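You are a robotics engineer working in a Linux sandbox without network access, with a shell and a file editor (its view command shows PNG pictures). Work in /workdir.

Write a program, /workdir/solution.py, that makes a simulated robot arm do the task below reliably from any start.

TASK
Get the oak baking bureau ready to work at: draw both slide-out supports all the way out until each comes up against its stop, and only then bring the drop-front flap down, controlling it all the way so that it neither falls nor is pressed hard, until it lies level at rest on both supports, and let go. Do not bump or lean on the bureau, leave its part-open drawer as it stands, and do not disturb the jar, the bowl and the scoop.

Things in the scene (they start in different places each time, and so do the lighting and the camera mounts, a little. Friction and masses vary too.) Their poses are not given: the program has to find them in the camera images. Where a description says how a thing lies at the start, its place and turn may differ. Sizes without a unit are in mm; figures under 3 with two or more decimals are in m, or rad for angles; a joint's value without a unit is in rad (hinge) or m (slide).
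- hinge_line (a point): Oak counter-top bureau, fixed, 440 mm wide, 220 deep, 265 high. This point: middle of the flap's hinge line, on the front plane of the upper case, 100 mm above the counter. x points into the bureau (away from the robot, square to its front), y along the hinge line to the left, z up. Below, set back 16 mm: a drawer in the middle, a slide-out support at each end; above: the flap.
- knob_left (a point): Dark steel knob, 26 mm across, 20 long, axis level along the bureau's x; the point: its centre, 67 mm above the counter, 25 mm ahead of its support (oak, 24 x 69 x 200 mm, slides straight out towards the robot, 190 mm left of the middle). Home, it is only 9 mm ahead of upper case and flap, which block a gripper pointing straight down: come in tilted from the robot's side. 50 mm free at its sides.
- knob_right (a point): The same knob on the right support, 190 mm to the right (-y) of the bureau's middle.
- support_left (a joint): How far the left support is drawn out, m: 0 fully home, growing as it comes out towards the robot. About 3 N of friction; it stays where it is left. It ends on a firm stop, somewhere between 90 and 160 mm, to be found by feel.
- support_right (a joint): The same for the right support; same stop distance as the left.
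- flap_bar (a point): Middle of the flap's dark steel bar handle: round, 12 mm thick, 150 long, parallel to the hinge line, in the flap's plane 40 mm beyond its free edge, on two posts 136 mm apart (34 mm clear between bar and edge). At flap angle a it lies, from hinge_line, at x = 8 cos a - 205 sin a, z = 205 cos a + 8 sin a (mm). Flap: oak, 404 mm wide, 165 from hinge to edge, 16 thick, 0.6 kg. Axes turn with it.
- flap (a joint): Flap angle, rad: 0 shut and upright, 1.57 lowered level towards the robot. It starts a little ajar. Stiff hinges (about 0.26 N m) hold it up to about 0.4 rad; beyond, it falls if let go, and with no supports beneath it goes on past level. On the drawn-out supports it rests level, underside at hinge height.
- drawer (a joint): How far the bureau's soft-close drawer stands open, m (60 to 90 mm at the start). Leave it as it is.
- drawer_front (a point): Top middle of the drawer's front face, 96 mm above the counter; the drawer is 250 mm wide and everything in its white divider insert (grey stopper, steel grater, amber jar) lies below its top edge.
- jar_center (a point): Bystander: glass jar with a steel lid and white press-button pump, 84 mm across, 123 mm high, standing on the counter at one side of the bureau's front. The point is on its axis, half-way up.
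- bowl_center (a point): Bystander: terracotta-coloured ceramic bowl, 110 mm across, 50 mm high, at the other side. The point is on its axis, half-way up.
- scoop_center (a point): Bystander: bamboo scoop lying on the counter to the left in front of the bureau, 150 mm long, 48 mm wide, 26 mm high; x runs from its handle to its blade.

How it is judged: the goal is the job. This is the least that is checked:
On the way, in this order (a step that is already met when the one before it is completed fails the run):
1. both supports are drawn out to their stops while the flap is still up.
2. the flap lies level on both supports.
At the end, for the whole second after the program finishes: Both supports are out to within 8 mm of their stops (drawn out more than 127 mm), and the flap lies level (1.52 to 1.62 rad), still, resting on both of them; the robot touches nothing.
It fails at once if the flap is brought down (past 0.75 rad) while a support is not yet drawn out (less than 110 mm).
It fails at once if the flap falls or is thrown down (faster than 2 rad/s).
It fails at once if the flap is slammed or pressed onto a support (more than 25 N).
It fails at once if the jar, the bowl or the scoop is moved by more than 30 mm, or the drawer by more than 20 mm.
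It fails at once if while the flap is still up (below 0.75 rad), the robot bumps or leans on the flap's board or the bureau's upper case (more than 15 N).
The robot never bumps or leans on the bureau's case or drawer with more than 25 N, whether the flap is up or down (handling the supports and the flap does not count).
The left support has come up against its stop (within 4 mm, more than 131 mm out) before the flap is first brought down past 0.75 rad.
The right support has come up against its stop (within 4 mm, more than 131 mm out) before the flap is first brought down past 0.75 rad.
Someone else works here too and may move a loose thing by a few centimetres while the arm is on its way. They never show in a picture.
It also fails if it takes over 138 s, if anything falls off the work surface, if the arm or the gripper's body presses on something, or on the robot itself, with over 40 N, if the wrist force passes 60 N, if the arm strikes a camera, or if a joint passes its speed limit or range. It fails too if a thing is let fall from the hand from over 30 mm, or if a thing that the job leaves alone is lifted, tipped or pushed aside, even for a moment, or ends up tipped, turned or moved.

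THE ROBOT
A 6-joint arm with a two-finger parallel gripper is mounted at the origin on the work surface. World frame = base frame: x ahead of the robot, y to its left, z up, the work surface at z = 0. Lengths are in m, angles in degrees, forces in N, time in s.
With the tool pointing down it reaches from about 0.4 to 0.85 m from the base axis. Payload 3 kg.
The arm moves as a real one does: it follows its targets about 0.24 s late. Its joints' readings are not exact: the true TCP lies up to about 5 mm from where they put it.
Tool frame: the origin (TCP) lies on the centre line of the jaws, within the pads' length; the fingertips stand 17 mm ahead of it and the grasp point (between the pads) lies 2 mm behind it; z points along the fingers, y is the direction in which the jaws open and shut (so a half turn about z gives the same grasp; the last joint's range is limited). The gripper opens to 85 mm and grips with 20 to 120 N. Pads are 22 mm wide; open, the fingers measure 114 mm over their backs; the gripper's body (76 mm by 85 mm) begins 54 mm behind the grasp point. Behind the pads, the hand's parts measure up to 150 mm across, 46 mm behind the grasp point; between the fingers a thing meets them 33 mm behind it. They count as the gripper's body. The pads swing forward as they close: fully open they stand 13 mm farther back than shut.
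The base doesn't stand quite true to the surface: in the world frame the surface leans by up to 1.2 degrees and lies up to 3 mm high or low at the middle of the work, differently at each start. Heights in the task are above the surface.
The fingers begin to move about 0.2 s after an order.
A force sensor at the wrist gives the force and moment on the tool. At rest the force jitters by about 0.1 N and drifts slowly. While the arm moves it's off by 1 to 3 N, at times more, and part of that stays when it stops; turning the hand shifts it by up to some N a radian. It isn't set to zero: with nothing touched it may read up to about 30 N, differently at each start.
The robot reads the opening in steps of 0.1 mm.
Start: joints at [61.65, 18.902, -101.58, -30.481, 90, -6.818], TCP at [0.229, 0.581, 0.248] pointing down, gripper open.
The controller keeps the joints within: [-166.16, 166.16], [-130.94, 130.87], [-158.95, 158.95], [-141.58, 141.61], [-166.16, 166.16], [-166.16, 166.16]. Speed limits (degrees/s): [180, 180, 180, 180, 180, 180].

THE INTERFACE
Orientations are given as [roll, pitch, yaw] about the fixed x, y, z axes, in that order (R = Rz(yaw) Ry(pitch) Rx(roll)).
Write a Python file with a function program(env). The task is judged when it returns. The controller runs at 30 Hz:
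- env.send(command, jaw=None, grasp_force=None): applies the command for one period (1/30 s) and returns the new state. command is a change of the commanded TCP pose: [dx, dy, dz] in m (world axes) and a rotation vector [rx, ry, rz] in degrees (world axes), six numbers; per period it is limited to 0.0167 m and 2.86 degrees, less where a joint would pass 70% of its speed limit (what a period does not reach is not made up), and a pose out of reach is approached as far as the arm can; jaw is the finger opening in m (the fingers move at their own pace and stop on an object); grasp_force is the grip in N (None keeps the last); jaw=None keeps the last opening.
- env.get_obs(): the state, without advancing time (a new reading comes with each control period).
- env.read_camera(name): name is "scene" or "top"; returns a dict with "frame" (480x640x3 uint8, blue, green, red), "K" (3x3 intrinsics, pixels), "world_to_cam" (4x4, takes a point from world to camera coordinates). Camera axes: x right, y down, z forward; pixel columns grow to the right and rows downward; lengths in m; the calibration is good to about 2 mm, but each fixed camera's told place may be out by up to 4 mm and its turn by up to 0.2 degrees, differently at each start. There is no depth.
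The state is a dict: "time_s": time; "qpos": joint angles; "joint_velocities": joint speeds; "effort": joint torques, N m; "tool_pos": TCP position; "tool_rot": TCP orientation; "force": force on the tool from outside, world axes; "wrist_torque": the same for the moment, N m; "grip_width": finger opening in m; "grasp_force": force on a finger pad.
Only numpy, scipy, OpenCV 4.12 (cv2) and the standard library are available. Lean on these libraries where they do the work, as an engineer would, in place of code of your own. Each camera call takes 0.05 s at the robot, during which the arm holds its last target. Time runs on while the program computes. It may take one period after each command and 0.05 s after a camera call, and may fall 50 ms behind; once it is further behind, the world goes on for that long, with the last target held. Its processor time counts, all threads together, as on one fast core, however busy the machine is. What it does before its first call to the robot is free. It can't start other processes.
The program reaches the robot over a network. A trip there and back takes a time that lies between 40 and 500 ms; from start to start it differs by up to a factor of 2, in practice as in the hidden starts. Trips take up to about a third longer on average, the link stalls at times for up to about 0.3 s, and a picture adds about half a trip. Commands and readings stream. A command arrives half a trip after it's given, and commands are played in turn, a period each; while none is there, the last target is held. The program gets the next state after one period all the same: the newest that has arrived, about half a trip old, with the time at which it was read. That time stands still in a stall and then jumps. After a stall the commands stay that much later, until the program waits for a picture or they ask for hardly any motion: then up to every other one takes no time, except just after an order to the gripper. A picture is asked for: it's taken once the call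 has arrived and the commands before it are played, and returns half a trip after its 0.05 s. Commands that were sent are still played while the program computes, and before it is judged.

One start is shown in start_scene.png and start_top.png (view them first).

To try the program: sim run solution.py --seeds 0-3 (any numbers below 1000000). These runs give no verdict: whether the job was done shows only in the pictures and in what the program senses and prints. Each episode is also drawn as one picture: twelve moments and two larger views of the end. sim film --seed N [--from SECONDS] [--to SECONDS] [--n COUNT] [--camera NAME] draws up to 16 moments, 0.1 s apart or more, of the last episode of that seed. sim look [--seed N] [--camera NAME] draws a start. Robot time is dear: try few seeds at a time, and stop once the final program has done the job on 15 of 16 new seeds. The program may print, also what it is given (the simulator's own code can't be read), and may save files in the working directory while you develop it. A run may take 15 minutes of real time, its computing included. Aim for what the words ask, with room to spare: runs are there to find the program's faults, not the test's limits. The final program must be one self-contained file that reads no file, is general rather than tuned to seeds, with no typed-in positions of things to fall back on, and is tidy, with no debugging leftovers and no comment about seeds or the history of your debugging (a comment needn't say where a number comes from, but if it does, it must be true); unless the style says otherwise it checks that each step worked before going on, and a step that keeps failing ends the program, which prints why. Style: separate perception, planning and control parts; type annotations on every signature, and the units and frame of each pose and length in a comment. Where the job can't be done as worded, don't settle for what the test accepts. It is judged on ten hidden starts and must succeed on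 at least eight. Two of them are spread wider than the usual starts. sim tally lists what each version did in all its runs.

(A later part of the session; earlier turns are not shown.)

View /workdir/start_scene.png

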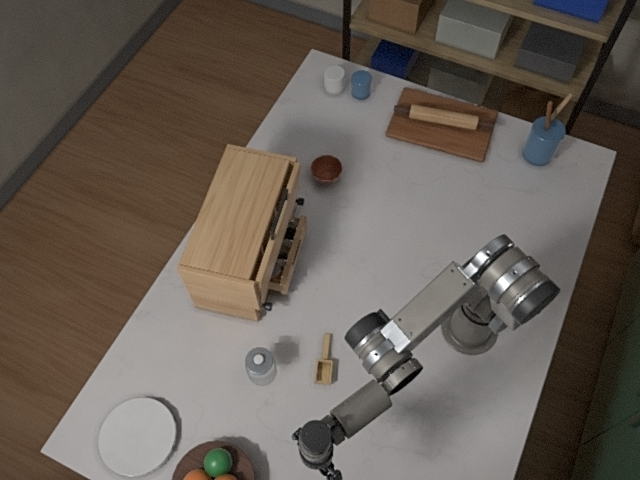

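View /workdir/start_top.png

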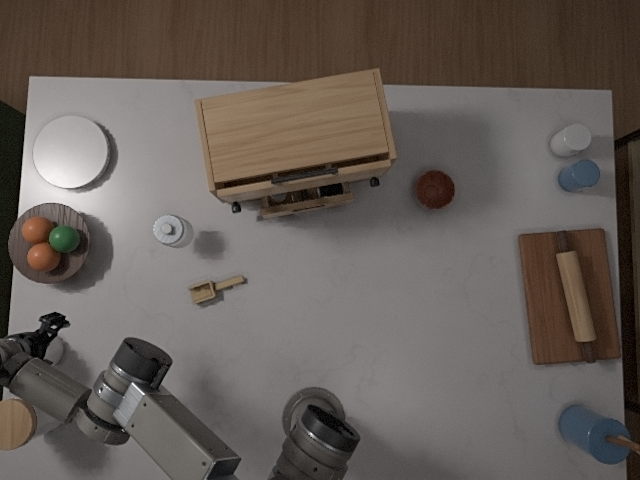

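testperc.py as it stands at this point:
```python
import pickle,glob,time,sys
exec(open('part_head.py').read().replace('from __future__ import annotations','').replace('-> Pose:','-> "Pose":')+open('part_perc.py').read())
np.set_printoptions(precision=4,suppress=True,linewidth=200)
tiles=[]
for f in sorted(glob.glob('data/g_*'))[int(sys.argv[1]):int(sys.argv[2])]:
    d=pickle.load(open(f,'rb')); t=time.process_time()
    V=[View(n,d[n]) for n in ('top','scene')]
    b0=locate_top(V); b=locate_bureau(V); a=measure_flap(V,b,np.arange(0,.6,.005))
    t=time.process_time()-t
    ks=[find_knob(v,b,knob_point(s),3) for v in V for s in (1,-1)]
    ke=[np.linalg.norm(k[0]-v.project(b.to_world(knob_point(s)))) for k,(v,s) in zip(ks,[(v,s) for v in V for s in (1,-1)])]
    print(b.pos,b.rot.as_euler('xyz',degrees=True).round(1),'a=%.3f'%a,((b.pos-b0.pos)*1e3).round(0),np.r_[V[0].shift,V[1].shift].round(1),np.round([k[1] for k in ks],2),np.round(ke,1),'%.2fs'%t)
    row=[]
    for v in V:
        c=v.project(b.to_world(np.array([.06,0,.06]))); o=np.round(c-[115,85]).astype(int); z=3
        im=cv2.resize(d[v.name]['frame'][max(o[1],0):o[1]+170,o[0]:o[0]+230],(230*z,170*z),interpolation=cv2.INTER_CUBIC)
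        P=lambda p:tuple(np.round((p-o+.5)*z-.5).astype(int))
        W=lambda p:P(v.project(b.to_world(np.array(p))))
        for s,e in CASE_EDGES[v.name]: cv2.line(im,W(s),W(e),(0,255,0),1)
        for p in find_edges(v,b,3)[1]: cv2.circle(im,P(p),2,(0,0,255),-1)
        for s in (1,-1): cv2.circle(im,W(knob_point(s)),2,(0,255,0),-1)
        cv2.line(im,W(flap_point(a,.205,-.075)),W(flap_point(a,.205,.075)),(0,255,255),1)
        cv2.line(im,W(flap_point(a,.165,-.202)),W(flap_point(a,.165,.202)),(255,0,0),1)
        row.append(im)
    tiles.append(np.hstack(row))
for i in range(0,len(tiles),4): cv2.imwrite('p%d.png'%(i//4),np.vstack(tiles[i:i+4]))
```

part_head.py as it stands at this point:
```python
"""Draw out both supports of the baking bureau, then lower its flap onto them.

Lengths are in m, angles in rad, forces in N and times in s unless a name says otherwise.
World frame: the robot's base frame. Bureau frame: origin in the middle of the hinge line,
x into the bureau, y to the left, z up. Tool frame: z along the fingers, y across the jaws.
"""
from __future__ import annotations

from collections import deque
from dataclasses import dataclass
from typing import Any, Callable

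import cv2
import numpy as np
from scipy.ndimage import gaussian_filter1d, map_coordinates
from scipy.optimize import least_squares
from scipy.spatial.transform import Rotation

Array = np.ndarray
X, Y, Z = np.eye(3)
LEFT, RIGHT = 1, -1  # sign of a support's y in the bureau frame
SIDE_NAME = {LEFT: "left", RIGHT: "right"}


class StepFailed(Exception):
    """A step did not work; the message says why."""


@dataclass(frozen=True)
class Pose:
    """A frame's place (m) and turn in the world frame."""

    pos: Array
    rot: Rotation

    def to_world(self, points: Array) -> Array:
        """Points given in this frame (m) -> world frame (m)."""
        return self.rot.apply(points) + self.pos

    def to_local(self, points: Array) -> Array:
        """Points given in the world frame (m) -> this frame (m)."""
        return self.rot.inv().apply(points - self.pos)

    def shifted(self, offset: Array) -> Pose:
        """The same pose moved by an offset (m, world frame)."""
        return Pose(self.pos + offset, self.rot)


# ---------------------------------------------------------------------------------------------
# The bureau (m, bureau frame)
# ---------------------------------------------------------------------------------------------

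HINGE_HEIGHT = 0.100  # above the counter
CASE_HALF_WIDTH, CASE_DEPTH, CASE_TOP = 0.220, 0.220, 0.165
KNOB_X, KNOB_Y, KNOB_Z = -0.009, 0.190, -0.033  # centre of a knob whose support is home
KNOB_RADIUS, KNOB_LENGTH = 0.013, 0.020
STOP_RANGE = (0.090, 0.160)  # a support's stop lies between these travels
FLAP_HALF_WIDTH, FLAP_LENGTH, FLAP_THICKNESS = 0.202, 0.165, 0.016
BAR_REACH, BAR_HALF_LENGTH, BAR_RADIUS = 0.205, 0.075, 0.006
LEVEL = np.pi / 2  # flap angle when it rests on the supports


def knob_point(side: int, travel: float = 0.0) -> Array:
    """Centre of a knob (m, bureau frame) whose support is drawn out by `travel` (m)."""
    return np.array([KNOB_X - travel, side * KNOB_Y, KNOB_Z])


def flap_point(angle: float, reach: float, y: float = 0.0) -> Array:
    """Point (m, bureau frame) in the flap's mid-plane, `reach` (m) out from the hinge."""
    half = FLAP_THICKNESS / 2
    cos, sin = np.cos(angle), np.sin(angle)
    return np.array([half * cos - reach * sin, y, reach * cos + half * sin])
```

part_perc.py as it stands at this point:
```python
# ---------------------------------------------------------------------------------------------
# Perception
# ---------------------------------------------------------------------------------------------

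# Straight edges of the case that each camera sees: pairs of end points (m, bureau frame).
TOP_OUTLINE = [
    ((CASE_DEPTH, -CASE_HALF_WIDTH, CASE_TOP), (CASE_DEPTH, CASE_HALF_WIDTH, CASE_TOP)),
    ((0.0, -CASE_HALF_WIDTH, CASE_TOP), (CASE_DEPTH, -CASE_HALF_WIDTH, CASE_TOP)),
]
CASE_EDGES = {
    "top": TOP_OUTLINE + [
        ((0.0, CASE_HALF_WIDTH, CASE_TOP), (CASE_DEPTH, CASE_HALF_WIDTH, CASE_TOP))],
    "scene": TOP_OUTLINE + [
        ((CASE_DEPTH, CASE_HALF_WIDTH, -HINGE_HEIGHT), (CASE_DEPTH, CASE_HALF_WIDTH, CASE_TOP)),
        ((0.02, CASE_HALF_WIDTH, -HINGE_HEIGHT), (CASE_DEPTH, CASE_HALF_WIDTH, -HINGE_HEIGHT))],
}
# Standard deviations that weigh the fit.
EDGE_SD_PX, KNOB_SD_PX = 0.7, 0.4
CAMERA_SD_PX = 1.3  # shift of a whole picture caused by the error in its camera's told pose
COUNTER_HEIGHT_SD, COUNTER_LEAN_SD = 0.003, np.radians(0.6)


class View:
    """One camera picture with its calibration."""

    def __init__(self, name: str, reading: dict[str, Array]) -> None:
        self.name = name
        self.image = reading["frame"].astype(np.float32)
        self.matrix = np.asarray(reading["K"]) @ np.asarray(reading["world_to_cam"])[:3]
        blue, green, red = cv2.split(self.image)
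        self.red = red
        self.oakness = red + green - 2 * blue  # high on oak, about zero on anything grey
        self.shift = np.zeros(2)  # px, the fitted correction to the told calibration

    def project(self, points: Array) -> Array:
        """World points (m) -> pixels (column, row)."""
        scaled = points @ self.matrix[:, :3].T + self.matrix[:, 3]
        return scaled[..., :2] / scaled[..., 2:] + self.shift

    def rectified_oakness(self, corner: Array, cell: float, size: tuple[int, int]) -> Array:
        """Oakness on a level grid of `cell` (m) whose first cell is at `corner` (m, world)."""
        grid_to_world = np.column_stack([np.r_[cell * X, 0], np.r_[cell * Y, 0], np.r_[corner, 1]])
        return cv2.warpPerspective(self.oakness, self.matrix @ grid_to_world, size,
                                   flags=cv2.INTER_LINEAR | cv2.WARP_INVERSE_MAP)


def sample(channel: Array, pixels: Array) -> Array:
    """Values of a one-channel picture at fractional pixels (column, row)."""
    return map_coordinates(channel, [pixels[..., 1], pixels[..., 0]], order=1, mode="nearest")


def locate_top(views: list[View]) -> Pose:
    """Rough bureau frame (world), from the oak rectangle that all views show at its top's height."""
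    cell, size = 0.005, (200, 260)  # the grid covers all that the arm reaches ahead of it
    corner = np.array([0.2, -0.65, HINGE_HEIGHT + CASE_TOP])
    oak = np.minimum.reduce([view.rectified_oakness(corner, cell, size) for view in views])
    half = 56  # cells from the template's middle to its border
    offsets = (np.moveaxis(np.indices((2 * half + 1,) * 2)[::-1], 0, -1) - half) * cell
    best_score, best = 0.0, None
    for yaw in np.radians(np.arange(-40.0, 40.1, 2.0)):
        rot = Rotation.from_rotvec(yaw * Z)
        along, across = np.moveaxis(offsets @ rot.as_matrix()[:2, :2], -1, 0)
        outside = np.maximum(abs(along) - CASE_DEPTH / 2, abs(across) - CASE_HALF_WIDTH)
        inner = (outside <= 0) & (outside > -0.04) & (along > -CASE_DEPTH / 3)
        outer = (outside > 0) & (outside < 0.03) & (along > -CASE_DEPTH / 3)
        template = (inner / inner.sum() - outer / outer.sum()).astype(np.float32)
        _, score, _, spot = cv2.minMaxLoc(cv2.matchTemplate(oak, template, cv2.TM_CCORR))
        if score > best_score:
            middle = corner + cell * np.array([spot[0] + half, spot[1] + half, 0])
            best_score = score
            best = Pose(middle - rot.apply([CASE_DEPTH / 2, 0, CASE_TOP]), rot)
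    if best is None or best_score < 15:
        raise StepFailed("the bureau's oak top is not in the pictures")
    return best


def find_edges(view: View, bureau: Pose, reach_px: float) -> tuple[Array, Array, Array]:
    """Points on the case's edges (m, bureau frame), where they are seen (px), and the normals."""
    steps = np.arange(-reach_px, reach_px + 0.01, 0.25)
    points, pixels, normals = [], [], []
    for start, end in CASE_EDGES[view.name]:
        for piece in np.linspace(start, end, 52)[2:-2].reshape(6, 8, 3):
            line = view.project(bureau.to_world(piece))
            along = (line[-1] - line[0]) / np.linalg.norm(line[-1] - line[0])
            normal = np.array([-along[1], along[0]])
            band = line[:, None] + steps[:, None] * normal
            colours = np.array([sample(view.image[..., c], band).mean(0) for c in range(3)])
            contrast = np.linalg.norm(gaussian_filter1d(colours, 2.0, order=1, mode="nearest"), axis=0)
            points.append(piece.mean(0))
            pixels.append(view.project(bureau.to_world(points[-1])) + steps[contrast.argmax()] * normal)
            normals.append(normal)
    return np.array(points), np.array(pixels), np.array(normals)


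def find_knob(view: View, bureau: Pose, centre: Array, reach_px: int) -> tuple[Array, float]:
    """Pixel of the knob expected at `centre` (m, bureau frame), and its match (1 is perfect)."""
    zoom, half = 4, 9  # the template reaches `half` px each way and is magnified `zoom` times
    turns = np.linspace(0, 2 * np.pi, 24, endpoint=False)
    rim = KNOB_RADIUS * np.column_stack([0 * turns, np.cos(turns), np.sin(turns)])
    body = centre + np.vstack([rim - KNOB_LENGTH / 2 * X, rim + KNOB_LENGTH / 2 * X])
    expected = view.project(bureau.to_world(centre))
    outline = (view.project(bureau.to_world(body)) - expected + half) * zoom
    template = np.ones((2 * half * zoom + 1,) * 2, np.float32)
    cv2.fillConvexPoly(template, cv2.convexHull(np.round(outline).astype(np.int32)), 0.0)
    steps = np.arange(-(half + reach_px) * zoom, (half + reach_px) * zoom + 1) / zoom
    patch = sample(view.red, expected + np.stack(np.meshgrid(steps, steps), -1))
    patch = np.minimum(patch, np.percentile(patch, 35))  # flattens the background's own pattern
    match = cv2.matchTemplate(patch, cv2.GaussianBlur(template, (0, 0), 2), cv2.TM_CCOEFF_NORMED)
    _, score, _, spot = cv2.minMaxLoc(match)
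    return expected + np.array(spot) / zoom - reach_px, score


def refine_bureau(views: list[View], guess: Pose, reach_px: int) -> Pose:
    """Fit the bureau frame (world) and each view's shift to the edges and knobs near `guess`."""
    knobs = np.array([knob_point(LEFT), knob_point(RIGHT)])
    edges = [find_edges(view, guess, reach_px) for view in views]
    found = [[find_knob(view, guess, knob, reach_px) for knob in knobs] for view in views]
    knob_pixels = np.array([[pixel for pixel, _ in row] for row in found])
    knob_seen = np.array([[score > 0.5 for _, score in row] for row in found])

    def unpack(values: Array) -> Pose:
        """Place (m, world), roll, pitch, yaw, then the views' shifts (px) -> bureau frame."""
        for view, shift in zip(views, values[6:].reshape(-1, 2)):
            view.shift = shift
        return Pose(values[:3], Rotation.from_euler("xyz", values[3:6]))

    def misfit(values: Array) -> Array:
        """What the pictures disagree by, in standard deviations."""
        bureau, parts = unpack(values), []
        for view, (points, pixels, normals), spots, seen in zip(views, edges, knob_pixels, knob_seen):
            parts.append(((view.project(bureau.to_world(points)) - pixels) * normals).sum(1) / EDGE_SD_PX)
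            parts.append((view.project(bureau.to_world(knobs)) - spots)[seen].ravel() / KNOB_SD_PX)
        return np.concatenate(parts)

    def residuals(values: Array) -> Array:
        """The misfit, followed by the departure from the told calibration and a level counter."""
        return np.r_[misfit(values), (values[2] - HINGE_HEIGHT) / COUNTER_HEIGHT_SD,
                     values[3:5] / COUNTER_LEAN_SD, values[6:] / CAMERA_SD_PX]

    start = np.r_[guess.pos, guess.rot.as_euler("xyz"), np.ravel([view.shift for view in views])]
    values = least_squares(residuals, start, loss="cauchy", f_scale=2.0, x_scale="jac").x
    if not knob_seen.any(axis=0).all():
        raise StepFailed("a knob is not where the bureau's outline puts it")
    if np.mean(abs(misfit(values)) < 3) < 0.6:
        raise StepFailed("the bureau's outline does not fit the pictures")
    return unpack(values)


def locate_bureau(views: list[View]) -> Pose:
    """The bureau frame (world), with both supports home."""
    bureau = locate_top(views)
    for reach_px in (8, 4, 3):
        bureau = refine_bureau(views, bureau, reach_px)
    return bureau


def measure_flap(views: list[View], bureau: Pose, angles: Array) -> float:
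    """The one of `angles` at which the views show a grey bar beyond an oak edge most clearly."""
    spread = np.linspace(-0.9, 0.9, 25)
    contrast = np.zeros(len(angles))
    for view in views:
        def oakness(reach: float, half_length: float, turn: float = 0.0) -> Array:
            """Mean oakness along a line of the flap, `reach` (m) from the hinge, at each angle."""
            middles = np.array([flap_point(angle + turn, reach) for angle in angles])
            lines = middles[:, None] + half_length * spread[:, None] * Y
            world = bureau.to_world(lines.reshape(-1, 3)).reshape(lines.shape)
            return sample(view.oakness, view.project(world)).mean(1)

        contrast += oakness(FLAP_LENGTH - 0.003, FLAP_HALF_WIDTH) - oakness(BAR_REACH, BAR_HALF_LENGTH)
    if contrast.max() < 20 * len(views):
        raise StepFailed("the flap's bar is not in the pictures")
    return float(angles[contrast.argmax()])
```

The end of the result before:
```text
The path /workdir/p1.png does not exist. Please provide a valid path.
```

```bash
cd /workdir; python3 - <<'E'
s=open('testperc.py').read()
s=s.replace("b=locate_bureau(V); a=","\n    try: b=locate_bureau(V)\n    except StepFailed as e: print(e); b=b0\n    a=").replace("for f in sorted(glob.glob('data/g_*'))[int(sys.argv[1]):int(sys.argv[2])]:","FS=sorted(glob.glob('data/g_*'))\nfor f in ([FS[int(i)] for i in sys.argv[1:]] or FS):")
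open('testperc.py','w').write(s)
E
python3 testperc.py 3 10 9 4
```

View /workdir/p0.png

```text
[0.6148 0.0282 0.0678] [ 1.3  4.5 -4.2] a=0.235 [ 14.  -8. -32.] [-1.3  0.6 -0.4 -0.5] [0.85 0.95 0.75 0.85] [2.3 0.4 0.8 1.9] 0.30s
a knob is not where the bureau's outline puts it
Traceback (most recent call last):
  File "/workdir/testperc.py", line 12, in <module>
    a=measure_flap(V,b,np.arange(0,.6,.005))
  File "<string>", line 245, in measure_flap
StepFailed: the flap's bar is not in the pictures
```

```text
The path /workdir/p0.png does not exist. Please provide a valid path.
```

```bash
cd /workdir; cat > dbg.py <<'E'
import pickle,glob
exec(open('part_head.py').read().replace('from __future__ import annotations','').replace('-> Pose:','-> "Pose":')+open('part_perc.py').read())
FS=sorted(glob.glob('data/g_*'));rows=[]
for i in (3,10,9,11):
    d=pickle.load(open(FS[i],'rb'));V=[View(n,d[n]) for n in ('top','scene')]
    r=[v.rectified_oakness(np.array([.2,-.65,.265]),.005,(200,260)) for v in V];r.append(np.minimum(*r))
    b=locate_top(V);print(b.pos,b.rot.as_euler('xyz',degrees=True))
    r=[cv2.cvtColor(np.clip(x*1.5,0,255).astype(np.uint8),cv2.COLOR_GRAY2BGR) for x in r]
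    c=(b.to_world(np.array([[0,-.22,0],[0,.22,0],[.22,.22,0],[.22,-.22,0]]))[:,:2]-[.2,-.65])/.005
    cv2.polylines(r[2],[c.round().astype(np.int32)],True,(0,255,0))
    rows.append(np.hstack(r))
cv2.imwrite('a.png',cv2.resize(np.vstack([np.hstack(rows[:2]),np.hstack(rows[2:])]),None,fx=1.6,fy=1.6))
E
python3 dbg.py
```

View /workdir/a.png

```text
[0.60060259 0.03649813 0.1       ] [ 0.  0. -6.]
[ 0.80506701 -0.08883894  0.1       ] [0. 0. 2.]
[ 0.63526795 -0.07732679  0.1       ] [ 0.  0. -4.]
[ 0.64107051 -0.02969096  0.1       ] [ 0.  0. -8.]
```

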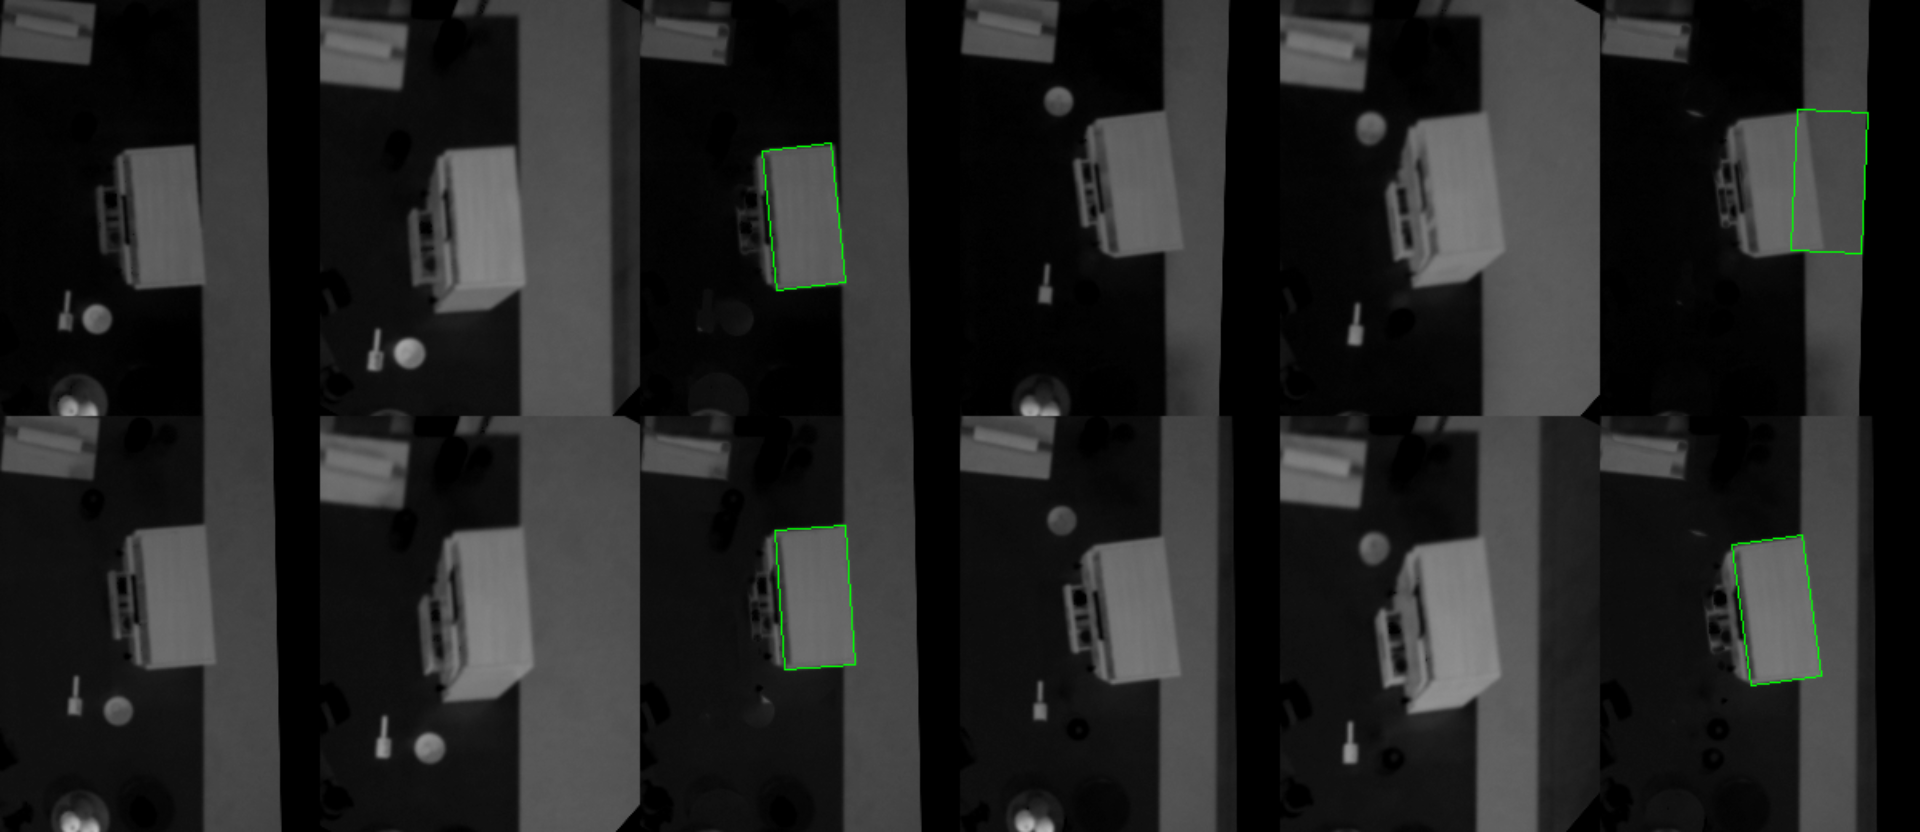

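```bash
cd /workdir; python3 - <<'E'
s=open('part_perc.py').read()
s=s.replace("""        self.oakness = red + green - 2 * blue  # high on oak, about zero on anything grey
""","""        self.warmth = red + green - 2 * blue  # high on wood, about zero on anything grey
        self.oakness = np.minimum(1.5 * self.warmth, green)  # high only on light wood
""")
s=s.replace("""                                   flags=cv2.INTER_LINEAR | cv2.WARP_INVERSE_MAP)""","""                                   flags=cv2.INTER_LINEAR | cv2.WARP_INVERSE_MAP,
                                   borderMode=cv2.BORDER_REPLICATE)""")
s=s.replace("np.arange(-40.0, 40.1, 2.0)","np.arange(-40.0, 40.1, 1.0)")
s=s.replace("""        return np.r_[misfit(values), (values""","""        errors = misfit(values)
        errors = np.sign(errors) * 2 * np.sqrt(np.log1p((errors / 2) ** 2))  # tames outliers
        return np.r_[errors, (values""").replace('loss="cauchy", f_scale=2.0, ','')
s=s.replace("for reach_px in (8, 4, 3)","for reach_px in (6, 3, 2)")
s=s.replace("def oakness(reach: float, half_length: float, turn: float = 0.0)","def warmth(reach: float, half_length: float)").replace("angle + turn","angle").replace("Mean oakness along","Mean warmth along").replace("sample(view.oakness, view.project(world))","sample(view.warmth, view.project(world))").replace("oakness(FLAP_LENGTH - 0.003, FLAP_HALF_WIDTH) - oakness(","warmth(FLAP_LENGTH - 0.003, FLAP_HALF_WIDTH) - warmth(")
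open('part_perc.py','w').write(s)
E
python3 testperc.py; python3 testperc.py 3 10 9 4 >/dev/null
```

View /workdir/p0.png

```text
[0.6103 0.1173 0.0958] [ 0.2  0.6 13.5] a=0.130 [ 2. -1. -4.] [-0.8  0.7 -0.1 -0.3] [0.93 0.91 0.89 0.85] [0.6 0.2 0.7 0.5] 0.32s
[0.6511 0.0271 0.0981] [ 0.9 -0.2  2.4] a=0.160 [ 6. -1. -2.] [-0.5 -1.9  2.1  0.7] [0.9  0.78 0.87 0.8 ] [0.  0.2 0.2 0.4] 0.31s
[ 0.5974 -0.0667  0.0948] [  0.9  -0.  -14.9] a=0.185 [ 9. -0. -5.] [ 0.7 -0.9  0.4  1.8] [0.93 0.87 0.88 0.83] [0.4 0.2 0.8 0.2] 0.33s
[0.6063 0.0347 0.0944] [ 0.6  0.4 -4.3] a=0.155 [ 6.  0. -6.] [-0.2  0.2 -0.4  0.1] [0.86 0.95 0.75 0.83] [0.4 0.4 0.8 0.2] 0.35s
[ 0.6458 -0.035   0.0973] [ 0.3 -1.1  4.5] a=0.185 [ 1.  3. -3.] [ 0.7 -0.3 -0.9 -0.3] [0.82 0.91 0.83 0.9 ] [0.6 0.2 0.4 0.2] 0.39s
[ 0.663  -0.0639  0.0981] [ 0.3  0.6 -1.8] a=0.110 [ 3.  2. -2.] [ 1.1  1.3 -1.3 -0.5] [0.92 0.88 0.87 0.78] [0.2 0.  0.6 0.8] 0.44s
[0.6697 0.0013 0.0957] [-0.   0.7 -2. ] a=0.215 [ 5.  2. -4.] [ 1.2  0.4 -0.4  0. ] [0.84 0.85 0.85 0.79] [0.6 0.5 0.6 0.4] 0.40s
[0.611  0.0445 0.0975] [0.2 1.1 2.7] a=0.175 [ 1.  0. -2.] [-0.1  0.7  0.3 -1.1] [0.88 0.86 0.89 0.83] [0.2 0.2 0.6 0.2] 0.44s
[0.6586 0.0396 0.0981] [ 0.9 -0.1  0. ] a=0.205 [ 4. -2. -2.] [-0.3 -0.4  0.7  0.3] [0.83 0.86 0.81 0.84] [0.2 0.2 0.4 0.2] 0.44s
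[ 0.6351 -0.0772  0.0957] [ 0.1  0.6 -4.2] a=0.180 [ 5.  0. -4.] [ 0.9 -0.7  0.6  1. ] [0.75 0.9  0.55 0.88] [0.4 0.2 0.6 0.4] 0.41s
[ 0.6529 -0.0608  0.0952] [ 0.7  0.7 -6.8] a=0.185 [ 2. -1. -5.] [ 0.7  0.8 -1.  -0.4] [0.8  0.85 0.78 0.8 ] [0.  0.  0.2 0.8] 0.41s
[ 0.6449 -0.0305  0.0963] [-0.1 -0.1 -7.3] a=0.160 [ 4.  1. -4.] [ 0.3  0.3 -0.2 -0.1] [0.82 0.84 0.82 0.81] [0.4 0.6 1.  0.2] 0.43s
```

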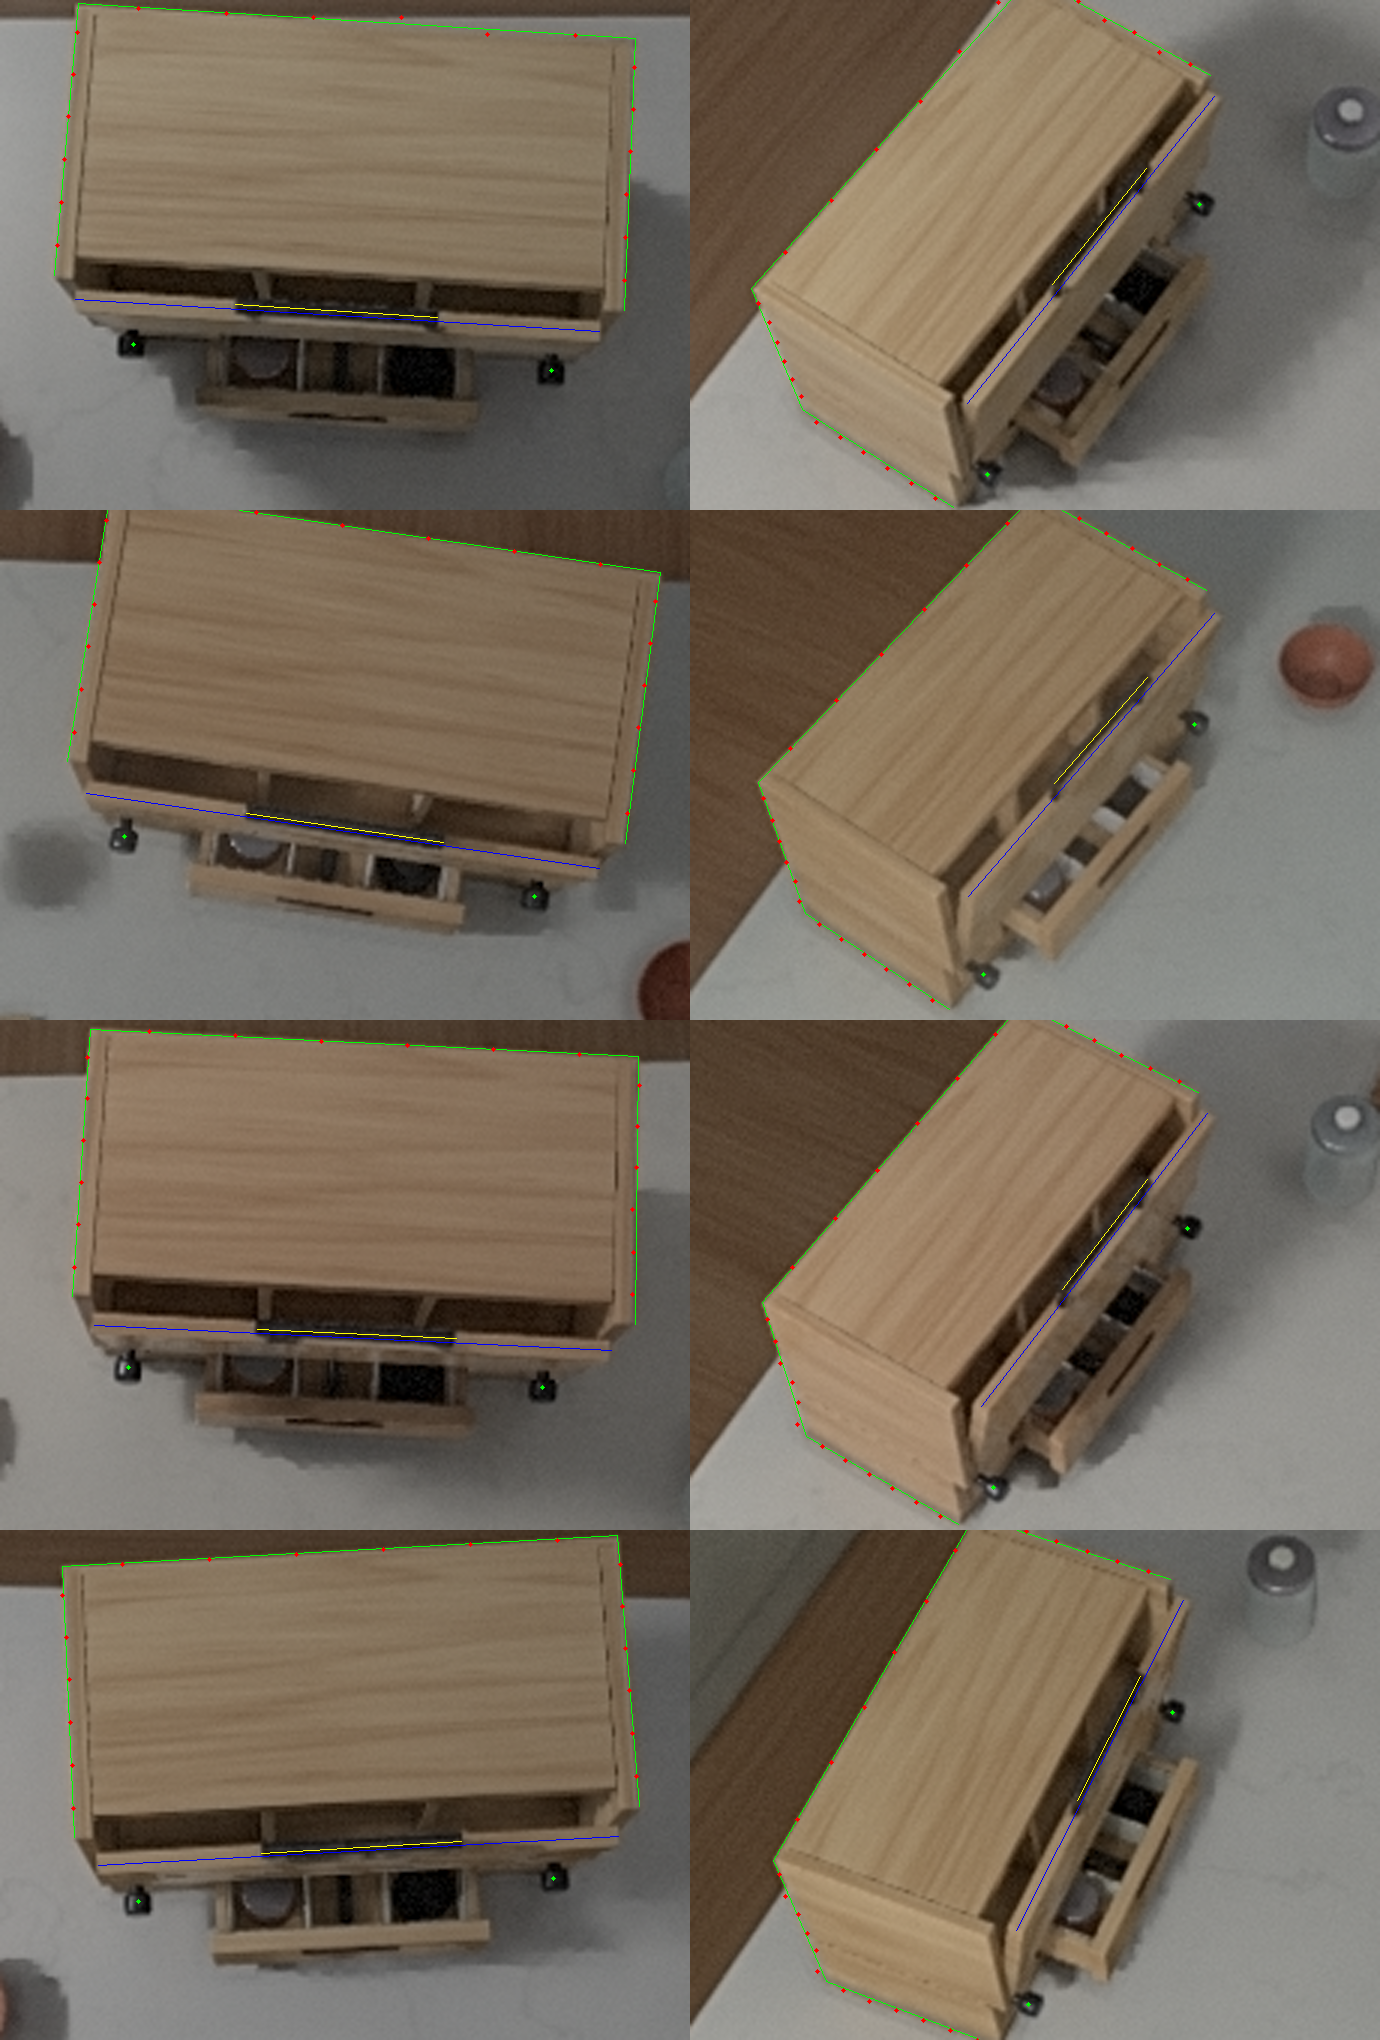

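```bash
cd /workdir; cat > bias.py <<'E'
import pickle,glob
exec(open('part_head.py').read().replace('from __future__ import annotations','').replace('-> Pose:','-> "Pose":')+open('part_perc.py').read())
np.set_printoptions(precision=2,suppress=True,linewidth=200)
D=[pickle.load(open(f,'rb')) for f in sorted(glob.glob('data/g_*'))]
def run(tag):
    out=[];res=[]
    for d in D:
        V=[View(n,d[n]) for n in ('top','scene')];b=locate_bureau(V)
        out.append(np.r_[b.pos*1e3,b.rot.as_euler('xyz',degrees=True),V[0].shift,V[1].shift]);r=[]
        for v in V:
            p,px,n=find_edges(v,b,2);c=v.project(b.to_world(np.array([.11,0,.1])))
            r+=list(np.median((((px-v.project(b.to_world(p)))*n).sum(1)*np.sign(((px-c)*n).sum(1))).reshape(-1,6),1))
        for v in V:
            for s in (1,-1): r+=list(find_knob(v,b,knob_point(s),2)[0]-v.project(b.to_world(knob_point(s))))
        res.append(r)
    print(tag,'\n',np.mean(out,0),np.std(out,0)[2:],'\n',np.mean(res,0),'\n',np.std(res,0))
run('base')
COUNTER_HEIGHT_SD=.0002;COUNTER_LEAN_SD=.0005;run('fixed z')
COUNTER_HEIGHT_SD=.003;COUNTER_LEAN_SD=.0105;EDGE_SD_PX=1.5;run('weak edges')
CASE_EDGES['scene']=CASE_EDGES['scene'][:3];run('no bottom')
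E
python3 bias.py
cat > post.py <<'E'
import numpy as np
from scipy.spatial.transform import Rotation as R
np.set_printoptions(precision=1,suppress=True,linewidth=200)
H,L2,L3,L4,OFF,TL=.2755,.3619,.3148,.232,.074,.2099
X,Y,Z=np.eye(3);rv=lambda a,v:R.from_rotvec(a*v)
FL=R.from_matrix([[0,-1,0],[0,0,-1],[1,0,0]])
def ik(p,r,s):
    d=r.apply(Z);w=p-TL*d
    q1=np.arctan2(w[1],w[0])-np.arcsin(OFF/np.hypot(*w[:2]))
    m=rv(-q1,Z)*r*FL.inv();a,b,c=m.as_euler('YZY')
    if s<0:a,b,c=a+np.pi,-b,c+np.pi
    a=(a+np.pi/2)%(2*np.pi)-np.pi/2
    wl=rv(-q1,Z).apply(w);u=wl[0]-L4*np.sin(a);v=wl[2]-H-L4*np.cos(a)
    e=np.arccos((u*u+v*v-L2**2-L3**2)/(2*L2*L3))
    q2=np.arctan2(u,v)-np.arctan2(L3*np.sin(e),L2+L3*np.cos(e))
    q=np.array([q1,q2,-e,a-q2-e,b,(-c+np.pi)%(2*np.pi)-np.pi])
    j4=rv(q1,Z).apply([u,OFF,v+H]);ax=rv(q1,Z).apply(Y)
    return np.degrees(q),w,j4,ax,np.hypot(u,v)
print(ik(np.array([.2292,.5812,.2477]),R.from_euler('xyz',[180,0,68.47],degrees=True),1)[0])
B=[(.61,.117,13.5),(.597,-.067,-15),(.67,0,-2),(.57,.0,15),(.57,0,-15),(.70,.1,-10),(.7,-.1,10),(.57,.14,20),(.57,-.14,-20)]
def dist(P,a):
    # distance to bar, flap board, case (bureau frame)
    bar=np.array([.008*np.cos(a)-.205*np.sin(a),0,.205*np.cos(a)+.008*np.sin(a)])
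    e=P-bar;e[:,1]=np.maximum(abs(e[:,1])-.075,0);d1=np.linalg.norm(e,axis=1)-.006
    box=lambda P,lo,hi:np.linalg.norm(np.maximum(np.maximum(np.array(lo)-P,P-hi),0),axis=1)
    d2=box(rv(a,Y).apply(P),[0,-.202,0],[.016,.202,.165]);d3=box(P,[0,-.22,-.1],[.22,.22,.165])
    return np.minimum.reduce([d1,d2,d3]).min()
for s,t,ro in [(1,35,15),(-1,60,20),(-1,65,20),(-1,70,25),(-1,75,25)]:
  print('config',s,'tilt',t,'roll',ro)
  for x,y,yaw in B:
    b=rv(np.radians(yaw),Z);o=np.array([x,y,.1]);line=''
    for side in (1,-1):
      r=b*rv(-side*np.radians(ro),X)*rv(-np.radians(t),Y)*R.from_euler('x',180,degrees=True)
      if s<0:r=r*rv(np.pi,Z)
      for tr in (0,.19):
        q,w,j4,ax,dd=ik(o+b.apply([-.015-tr,side*.19,-.033]),r,s)
        if tr==0:
            P=b.inv().apply(j4+np.linspace(-.13,.035,20)[:,None]*ax-o);c=dist(P,.25)-.055
            line+=' | %s clr %3.0f j4z %3.0f'%(q.round(0).astype(int),c*1e3,j4[2]*1e3)
        else: line+=' -> %s wr %3.0f'%(q[2:5].round(0).astype(int),np.hypot(*w[:2])*1e3)
    print(line)
for t in (0,-10):
  print('flap',t)
  for x,y,yaw in B:
    b=rv(np.radians(yaw),Z);o=np.array([x,y,.1]);r=b*rv(-np.radians(t),Y)*R.from_euler('xyz',[180,0,90],degrees=True)
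    print([ (ik(o+b.apply(p),r,1)[0].round(0).astype(int).tolist(),round(ik(o+b.apply(p),r,1)[4],3)) for p in ([-.02,0,.27],[-.205,0,.008])])
E
python3 post.py
```

```text
base 
 [637.17  -5.8   96.42   0.41   0.26  -1.52   0.31   0.01  -0.02   0.09] [1.29 0.37 0.57 6.8  0.64 0.87 0.88 0.73] 
 [-0.07 -0.38 -0.33 -0.03  0.14 -0.24  0.59  0.1  -0.19  0.    0.06  0.   -0.48  0.1  -0.25] 
 [0.09 0.16 0.18 0.23 0.19 0.28 0.2  0.19 0.23 0.14 0.21 0.25 0.26 0.24 0.29]
fixed z 
 [636.3   -6.57  99.95   0.     0.    -1.68   0.03   0.16  -0.27   0.9 ] [0.02 0.   0.   6.83 0.72 1.   0.83 0.81] 
 [-0.09 -0.5  -0.82  0.02 -0.02 -0.44  0.55  0.08 -0.19 -0.38 -0.15  0.1  -0.77 -0.06 -0.15] 
 [0.18 0.28 0.27 0.3  0.22 0.34 0.25 0.37 0.36 0.31 0.49 0.28 0.26 0.43 0.28]
weak edges 
 [637.11  -6.39  97.49   0.28   0.16  -1.59   0.09   0.07  -0.1    0.25] [1.01 0.33 0.35 6.79 0.51 0.84 0.84 0.66] 
 [-0.09 -0.45 -0.44 -0.1  -0.11 -0.27  0.74  0.08 -0.06 -0.08  0.04  0.08 -0.38  0.02  0.  ] 
 [0.24 0.18 0.24 0.39 0.17 0.37 0.26 0.26 0.15 0.19 0.2  0.16 0.19 0.16 0.2 ]
no bottom 
 [637.33  -6.84  97.15   0.23   0.13  -1.63  -0.1    0.14  -0.06   0.23] [0.99 0.34 0.35 6.81 0.49 0.84 0.84 0.68] 
 [-0.05 -0.37 -0.47 -0.14 -0.23 -0.14  0.1  -0.02 -0.06  0.04  0.04 -0.21 -0.04  0.12] 
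 [0.23 0.23 0.29 0.37 0.23 0.39 0.26 0.16 0.18 0.17 0.17 0.14 0.17 0.19]
[  61.7   18.9 -101.7  -30.6   90.    -6.8]
config 1 tilt 35 roll 15
 | [  28   66 -115 -123   69    4] clr 225 j4z 109 -> [-144 -159   65] wr 360 | [ -23   60 -116 -109  121  -25] clr 213 j4z 142 -> [-149 -131  126] wr 395
 | [  13   63 -112 -112   63   16] clr 188 j4z 126 -> [-140 -134   58] wr 421 | [ -41   64 -126 -128  116  -15] clr 233 j4z 124 -> [-157 -174  123] wr 305
 | [  17   66 -103 -110   67    8] clr 215 j4z 113 -> [-135 -139   63] wr 430 | [ -31   63 -110 -109  118  -18] clr 228 j4z 129 -> [-144 -138  123] wr 404
 | [  17   71 -130 -147   77   -7] clr 255 j4z  98 -> [-150 -202   76] wr 241 | [ -35   54 -118  -97  125  -41] clr 171 j4z 175 -> [-145  -97  128] wr 443
 | [  20   61 -114 -108   60   24] clr 162 j4z 140 -> [-140 -121   55] wr 443 | [ -37   68 -134 -142  114  -11] clr 240 j4z 118 -> [-160 -206  122] wr 241
 | [ 24  68 -83 -85  60  23] clr 165 j4z 138 -> [-115 -100   56] wr 572 | [ -19   67 -112 -123  108    1] clr 254 j4z 104 -> [-143 -165  111] wr 347
 | [   4   68 -110 -125   82  -14] clr 260 j4z  94 -> [-139 -167   84] wr 347 | [-36  63 -87 -78 124 -36] clr 184 j4z 165 -> [-119  -86  127] wr 572
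 | [  32   67 -123 -133   71    2] clr 232 j4z 106 -> [-148 -176   67] wr 310 | [ -22   58 -121 -108  123  -31] clr 199 j4z 154 -> [-151 -123  127] wr 394
 | [   6   63 -116 -117   64   14] clr 194 j4z 123 -> [-144 -143   59] wr 394 | [ -50   63 -127 -127  118  -18] clr 227 j4z 130 -> [-159 -170  124] wr 310
config -1 tilt 60 roll 20
 | [ 29  54 -60  97 -66  -9] clr  26 j4z 365 -> [-101   80  -58] wr 306 | [ -26   67  -37  116 -133   -7] clr  68 j4z 343 -> [ -76  109 -147] wr 346
 | [ 15  65 -37 112 -54   0] clr  36 j4z 355 -> [-76  99 -43] wr 378 | [ -44   49  -71   95 -125    1] clr  59 j4z 356 -> [-105   87 -141] wr 248
 | [ 18  70 -27 115 -63  -7] clr  33 j4z 363 -> [-82  90 -54] wr 377 | [ -33   68  -33  115 -127   -1] clr  61 j4z 354 -> [ -83   97 -139] wr 348
 | [ 16  37 -91  80 -80 -17] clr  22 j4z 369 -> [-129   64  -79] wr 182 | [                 -40 -9223372036854775808 -9223372036854775808 -9223372036854775808                 -144                  -24] clr 100 j4z 307 -> [ -38  147 -152] wr 408
 | [ 23  72 -26 122 -48   6] clr  25 j4z 345 -> [-59 115 -36] wr 408 | [ -39   40  -88   85 -121    4] clr  57 j4z 360 -> [-120   78 -140] wr 182
 | [                  27 -9223372036854775808 -9223372036854775808 -9223372036854775808                  -49                    5] clr  27 j4z 347 -> [-9223372036854775808 -9223372036854775808                  -40] wr 529 | [ -20   54  -58   97 -108   13] clr  59 j4z 367 -> [-107   75 -114] wr 285
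 | [  2  53 -60  95 -87 -21] clr  34 j4z 370 -> [-109   72  -92] wr 285 | [                 -40 -9223372036854775808 -9223372036854775808 -9223372036854775808                 -140                  -17] clr  86 j4z 322 -> [-9223372036854775808 -9223372036854775808                 -149] wr 529
 | [ 33  46 -75  89 -69 -11] clr  22 j4z 366 -> [-112   74  -61] wr 255 | [ -26   68  -37  119 -138  -13] clr  77 j4z 332 -> [ -68  121 -150] wr 350
 | [  8  59 -50 105 -56  -2] clr  38 j4z 357 -> [-84  94 -44] wr 350 | [ -53   50  -70   97 -128   -2] clr  62 j4z 352 -> [-101   93 -145] wr 255
config -1 tilt 65 roll 20
 | [ 29  49 -69  87 -68 -12] clr  21 j4z 360 -> [-107   70  -58] wr 296 | [ -26   60  -52  102 -134   -3] clr  65 j4z 344 -> [ -83   99 -149] wr 336
 | [ 15  59 -52  99 -55  -4] clr  36 j4z 353 -> [-84  88 -41] wr 368 | [ -44   45  -80   84 -124    5] clr  59 j4z 354 -> [-112   77 -143] wr 238
 | [ 18  62 -44 100 -64 -10] clr  23 j4z 358 -> [-90  79 -55] wr 367 | [ -33   61  -48  101 -127    3] clr  60 j4z 352 -> [ -90   86 -141] wr 338
 | [ 15  34 -98  72 -82 -18] clr  34 j4z 363 -> [-135   56  -82] wr 172 | [ -40   76  -22  126 -146  -18] clr  95 j4z 315 -> [ -43  141 -156] wr 399
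 | [ 23  63 -44 106 -47   2] clr  27 j4z 346 -> [-68 103 -33] wr 399 | [ -39   37  -95   76 -120    7] clr  59 j4z 356 -> [-126   69 -142] wr 172
 | [                  27 -9223372036854775808 -9223372036854775808 -9223372036854775808                  -49                    0] clr  29 j4z 348 -> [-21 123 -38] wr 520 | [ -19   50  -67   87 -107   14] clr  65 j4z 361 -> [-113   66 -112] wr 277
 | [  1  49 -69  85 -90 -22] clr  50 j4z 363 -> [-114   64  -96] wr 277 | [                 -40 -9223372036854775808 -9223372036854775808 -9223372036854775808                 -142                  -12] clr  81 j4z 328 -> [-9223372036854775808 -9223372036854775808                 -152] wr 520
 | [ 32  42 -83  80 -71 -13] clr  21 j4z 361 -> [-119   65  -62] wr 245 | [ -26   60  -52  105 -139   -8] clr  73 j4z 336 -> [ -74  112 -154] wr 341
 | [  8  54 -61  93 -57  -5] clr  37 j4z 354 -> [-92  83 -43] wr 341 | [ -53   46  -78   86 -128    2] clr  60 j4z 351 -> [-107   83 -147] wr 245
config -1 tilt 70 roll 25
 | [ 29  46 -78  76 -67 -18] clr  26 j4z 350 -> [-113   60  -57] wr 290 | [ -27   55  -62   89 -136    7] clr  66 j4z 340 -> [ -89   89 -154] wr 331
 | [ 15  54 -62  86 -53 -12] clr  34 j4z 346 -> [-91  77 -39] wr 365 | [ -44   42  -87   73 -126   13] clr  65 j4z 346 -> [-117   67 -147] wr 232
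 | [ 18  57 -56  87 -63 -17] clr  25 j4z 350 -> [-97  69 -53] wr 362 | [ -34   56  -59   88 -128   12] clr  65 j4z 345 -> [ -97   75 -144] wr 332
 | [  15   32 -104   62  -82  -24] clr  50 j4z 352 -> [-140   46  -82] wr 165 | [ -41   68  -40  110 -149   -7] clr  88 j4z 317 -> [ -43  139 -162] wr 397
 | [ 24  58 -56  92 -45  -8] clr  26 j4z 341 -> [-75  92 -30] wr 397 | [ -39   34 -102   65 -121   15] clr  66 j4z 348 -> [-131   60 -147] wr 165
 | [                  27 -9223372036854775808 -9223372036854775808 -9223372036854775808                  -47                   -9] clr  28 j4z 342 -> [-39 106 -35] wr 516 | [ -19   47  -76   76 -107   21] clr  75 j4z 352 -> [-119   56 -113] wr 270
 | [  1  46 -77  75 -90 -27] clr  68 j4z 353 -> [-120   54  -97] wr 270 | [                 -40 -9223372036854775808 -9223372036854775808 -9223372036854775808                 -145                   -1] clr  77 j4z 328 -> [-9223372036854775808 -9223372036854775808                 -157] wr 516
 | [ 32  40 -90  69 -70 -20] clr  30 j4z 351 -> [-124   55  -60] wr 240 | [ -27   55  -62   92 -141    2] clr  71 j4z 333 -> [ -77  105 -159] wr 337
 | [  8  50 -70  82 -55 -13] clr  30 j4z 347 -> [-98  73 -40] wr 337 | [ -53   43  -86   75 -130   11] clr  65 j4z 344 -> [-112   74 -152] wr 240
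config -1 tilt 75 roll 25
 | [ 28  44 -85  66 -69 -21] clr  37 j4z 341 -> [-120   50  -59] wr 281 | [ -27   50  -73   76 -135   12] clr  71 j4z 335 -> [ -99   74 -155] wr 322
 | [ 15  50 -72  74 -55 -16] clr  26 j4z 338 -> [-100   65  -39] wr 355 | [ -44   39  -95   63 -124   16] clr  75 j4z 339 -> [-125   54 -147] wr 223
 | [ 17  53 -66  76 -65 -19] clr  31 j4z 340 -> [-104   58  -55] wr 353 | [ -33   51  -70   76 -127   15] clr  74 j4z 338 -> [-106   62 -143] wr 323
 | [  14   31 -110   53  -85  -25] clr  69 j4z 342 -> [-146   37  -87] wr 157 | [ -41   59  -57   91 -150    2] clr  79 j4z 322 -> [ -51  127 -166] wr 388
 | [ 24  53 -67  79 -47 -13] clr  30 j4z 336 -> [-86  77 -29] wr 388 | [ -39   32 -108   55 -119   18] clr  78 j4z 340 -> [-139   47 -147] wr 157
 | [                  27 -9223372036854775808 -9223372036854775808 -9223372036854775808                  -48                  -13] clr  32 j4z 336 -> [-56  89 -36] wr 507 | [ -18   45  -83   67 -105   22] clr  87 j4z 341 -> [-124   47 -111] wr 264
 | [  0  44 -83  66 -94 -27] clr  87 j4z 342 -> [-125   46 -101] wr 264 | [                 -40 -9223372036854775808 -9223372036854775808 -9223372036854775808                 -144                    6] clr  74 j4z 328 -> [ -31  115 -159] wr 507
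 | [ 31  38 -97  60 -73 -21] clr  43 j4z 341 -> [-130   45  -63] wr 231 | [ -26   50  -74   78 -141    9] clr  72 j4z 332 -> [ -88   89 -161] wr 328
 | [  8  47 -79  70 -57 -17] clr  26 j4z 339 -> [-107   60  -41] wr 328 | [ -53   39  -94   64 -128   15] clr  73 j4z 338 -> [-121   60 -152] wr 231
flap 0
[([4, 9, -91, -10, 90, -100], np.float64(0.475)), ([-1, 16, -150, -76, 90, -104], np.float64(0.183))]
[([-13, 5, -95, -10, 90, -88], np.float64(0.46)), ([-13, 15, -153, -78, 90, -88], np.float64(0.166))]
[([-6, 16, -81, -8, 90, -94], np.float64(0.514)), ([-8, 20, -141, -71, 90, -96], np.float64(0.231))]
[([-8, 1, -100, -11, 90, -113], np.float64(0.437)), ([-19, 13, -157, -80, 90, -124], np.float64(0.143))]
[([-7, 1, -100, -11, 90, -82], np.float64(0.437)), ([-3, 13, -157, -80, 90, -78], np.float64(0.143))]
[([2, 23, -73, -5, 90, -78], np.float64(0.545)), ([7, 24, -131, -66, 90, -73], np.float64(0.282))]
[([-15, 23, -73, -5, 90, -115], np.float64(0.545)), ([-23, 24, -131, -66, 90, -123], np.float64(0.282))]
[([6, 3, -97, -10, 90, -104], np.float64(0.449)), ([-1, 14, -156, -79, 90, -111], np.float64(0.151))]
[([-21, 3, -97, -10, 90, -91], np.float64(0.449)), ([-22, 14, -156, -79, 90, -92], np.float64(0.151))]
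flap -10
[([4, 14, -77, 8, 88, -99], np.float64(0.529)), ([0, 11, -141, -52, 88, -103], np.float64(0.232))]
[([-14, 11, -81, 8, 90, -89], np.float64(0.514)), ([-13, 8, -144, -52, 90, -88], np.float64(0.215))]
[([-6, 23, -66, 11, 89, -94], np.float64(0.568)), ([-8, 16, -132, -48, 89, -96], np.float64(0.279))]
[([-7, 6, -88, 5, 86, -112], np.float64(0.489)), ([-17, 7, -149, -57, 85, -121], np.float64(0.188))]
[([-8, 6, -87, 7, 91, -83], np.float64(0.491)), ([-4, 5, -148, -54, 92, -79], np.float64(0.191))]
[([2, 29, -56, 14, 92, -78], np.float64(0.597)), ([6, 22, -123, -45, 93, -74], np.float64(0.325))]
[([-14, 29, -57, 13, 86, -113], np.float64(0.595)), ([-21, 22, -123, -47, 85, -121], np.float64(0.324))]
[([7, 9, -84, 7, 88, -103], np.float64(0.503)), ([1, 7, -147, -54, 87, -109], np.float64(0.2))]
[([-21, 9, -84, 7, 90, -91], np.float64(0.504)), ([-21, 7, -146, -53, 90, -91], np.float64(0.201))]
/workdir/post.py:14: RuntimeWarning: invalid value encountered in arccos
  e=np.arccos((u*u+v*v-L2**2-L3**2)/(2*L2*L3))
/workdir/post.py:39: RuntimeWarning: invalid value encountered in cast
  line+=' | %s clr %3.0f j4z %3.0f'%(q.round(0).astype(int),c*1e3,j4[2]*1e3)
/workdir/post.py:40: RuntimeWarning: invalid value encountered in cast
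  else: line+=' -> %s wr %3.0f'%(q[2:5].round(0).astype(int),np.hypot(*w[:2])*1e3)
```

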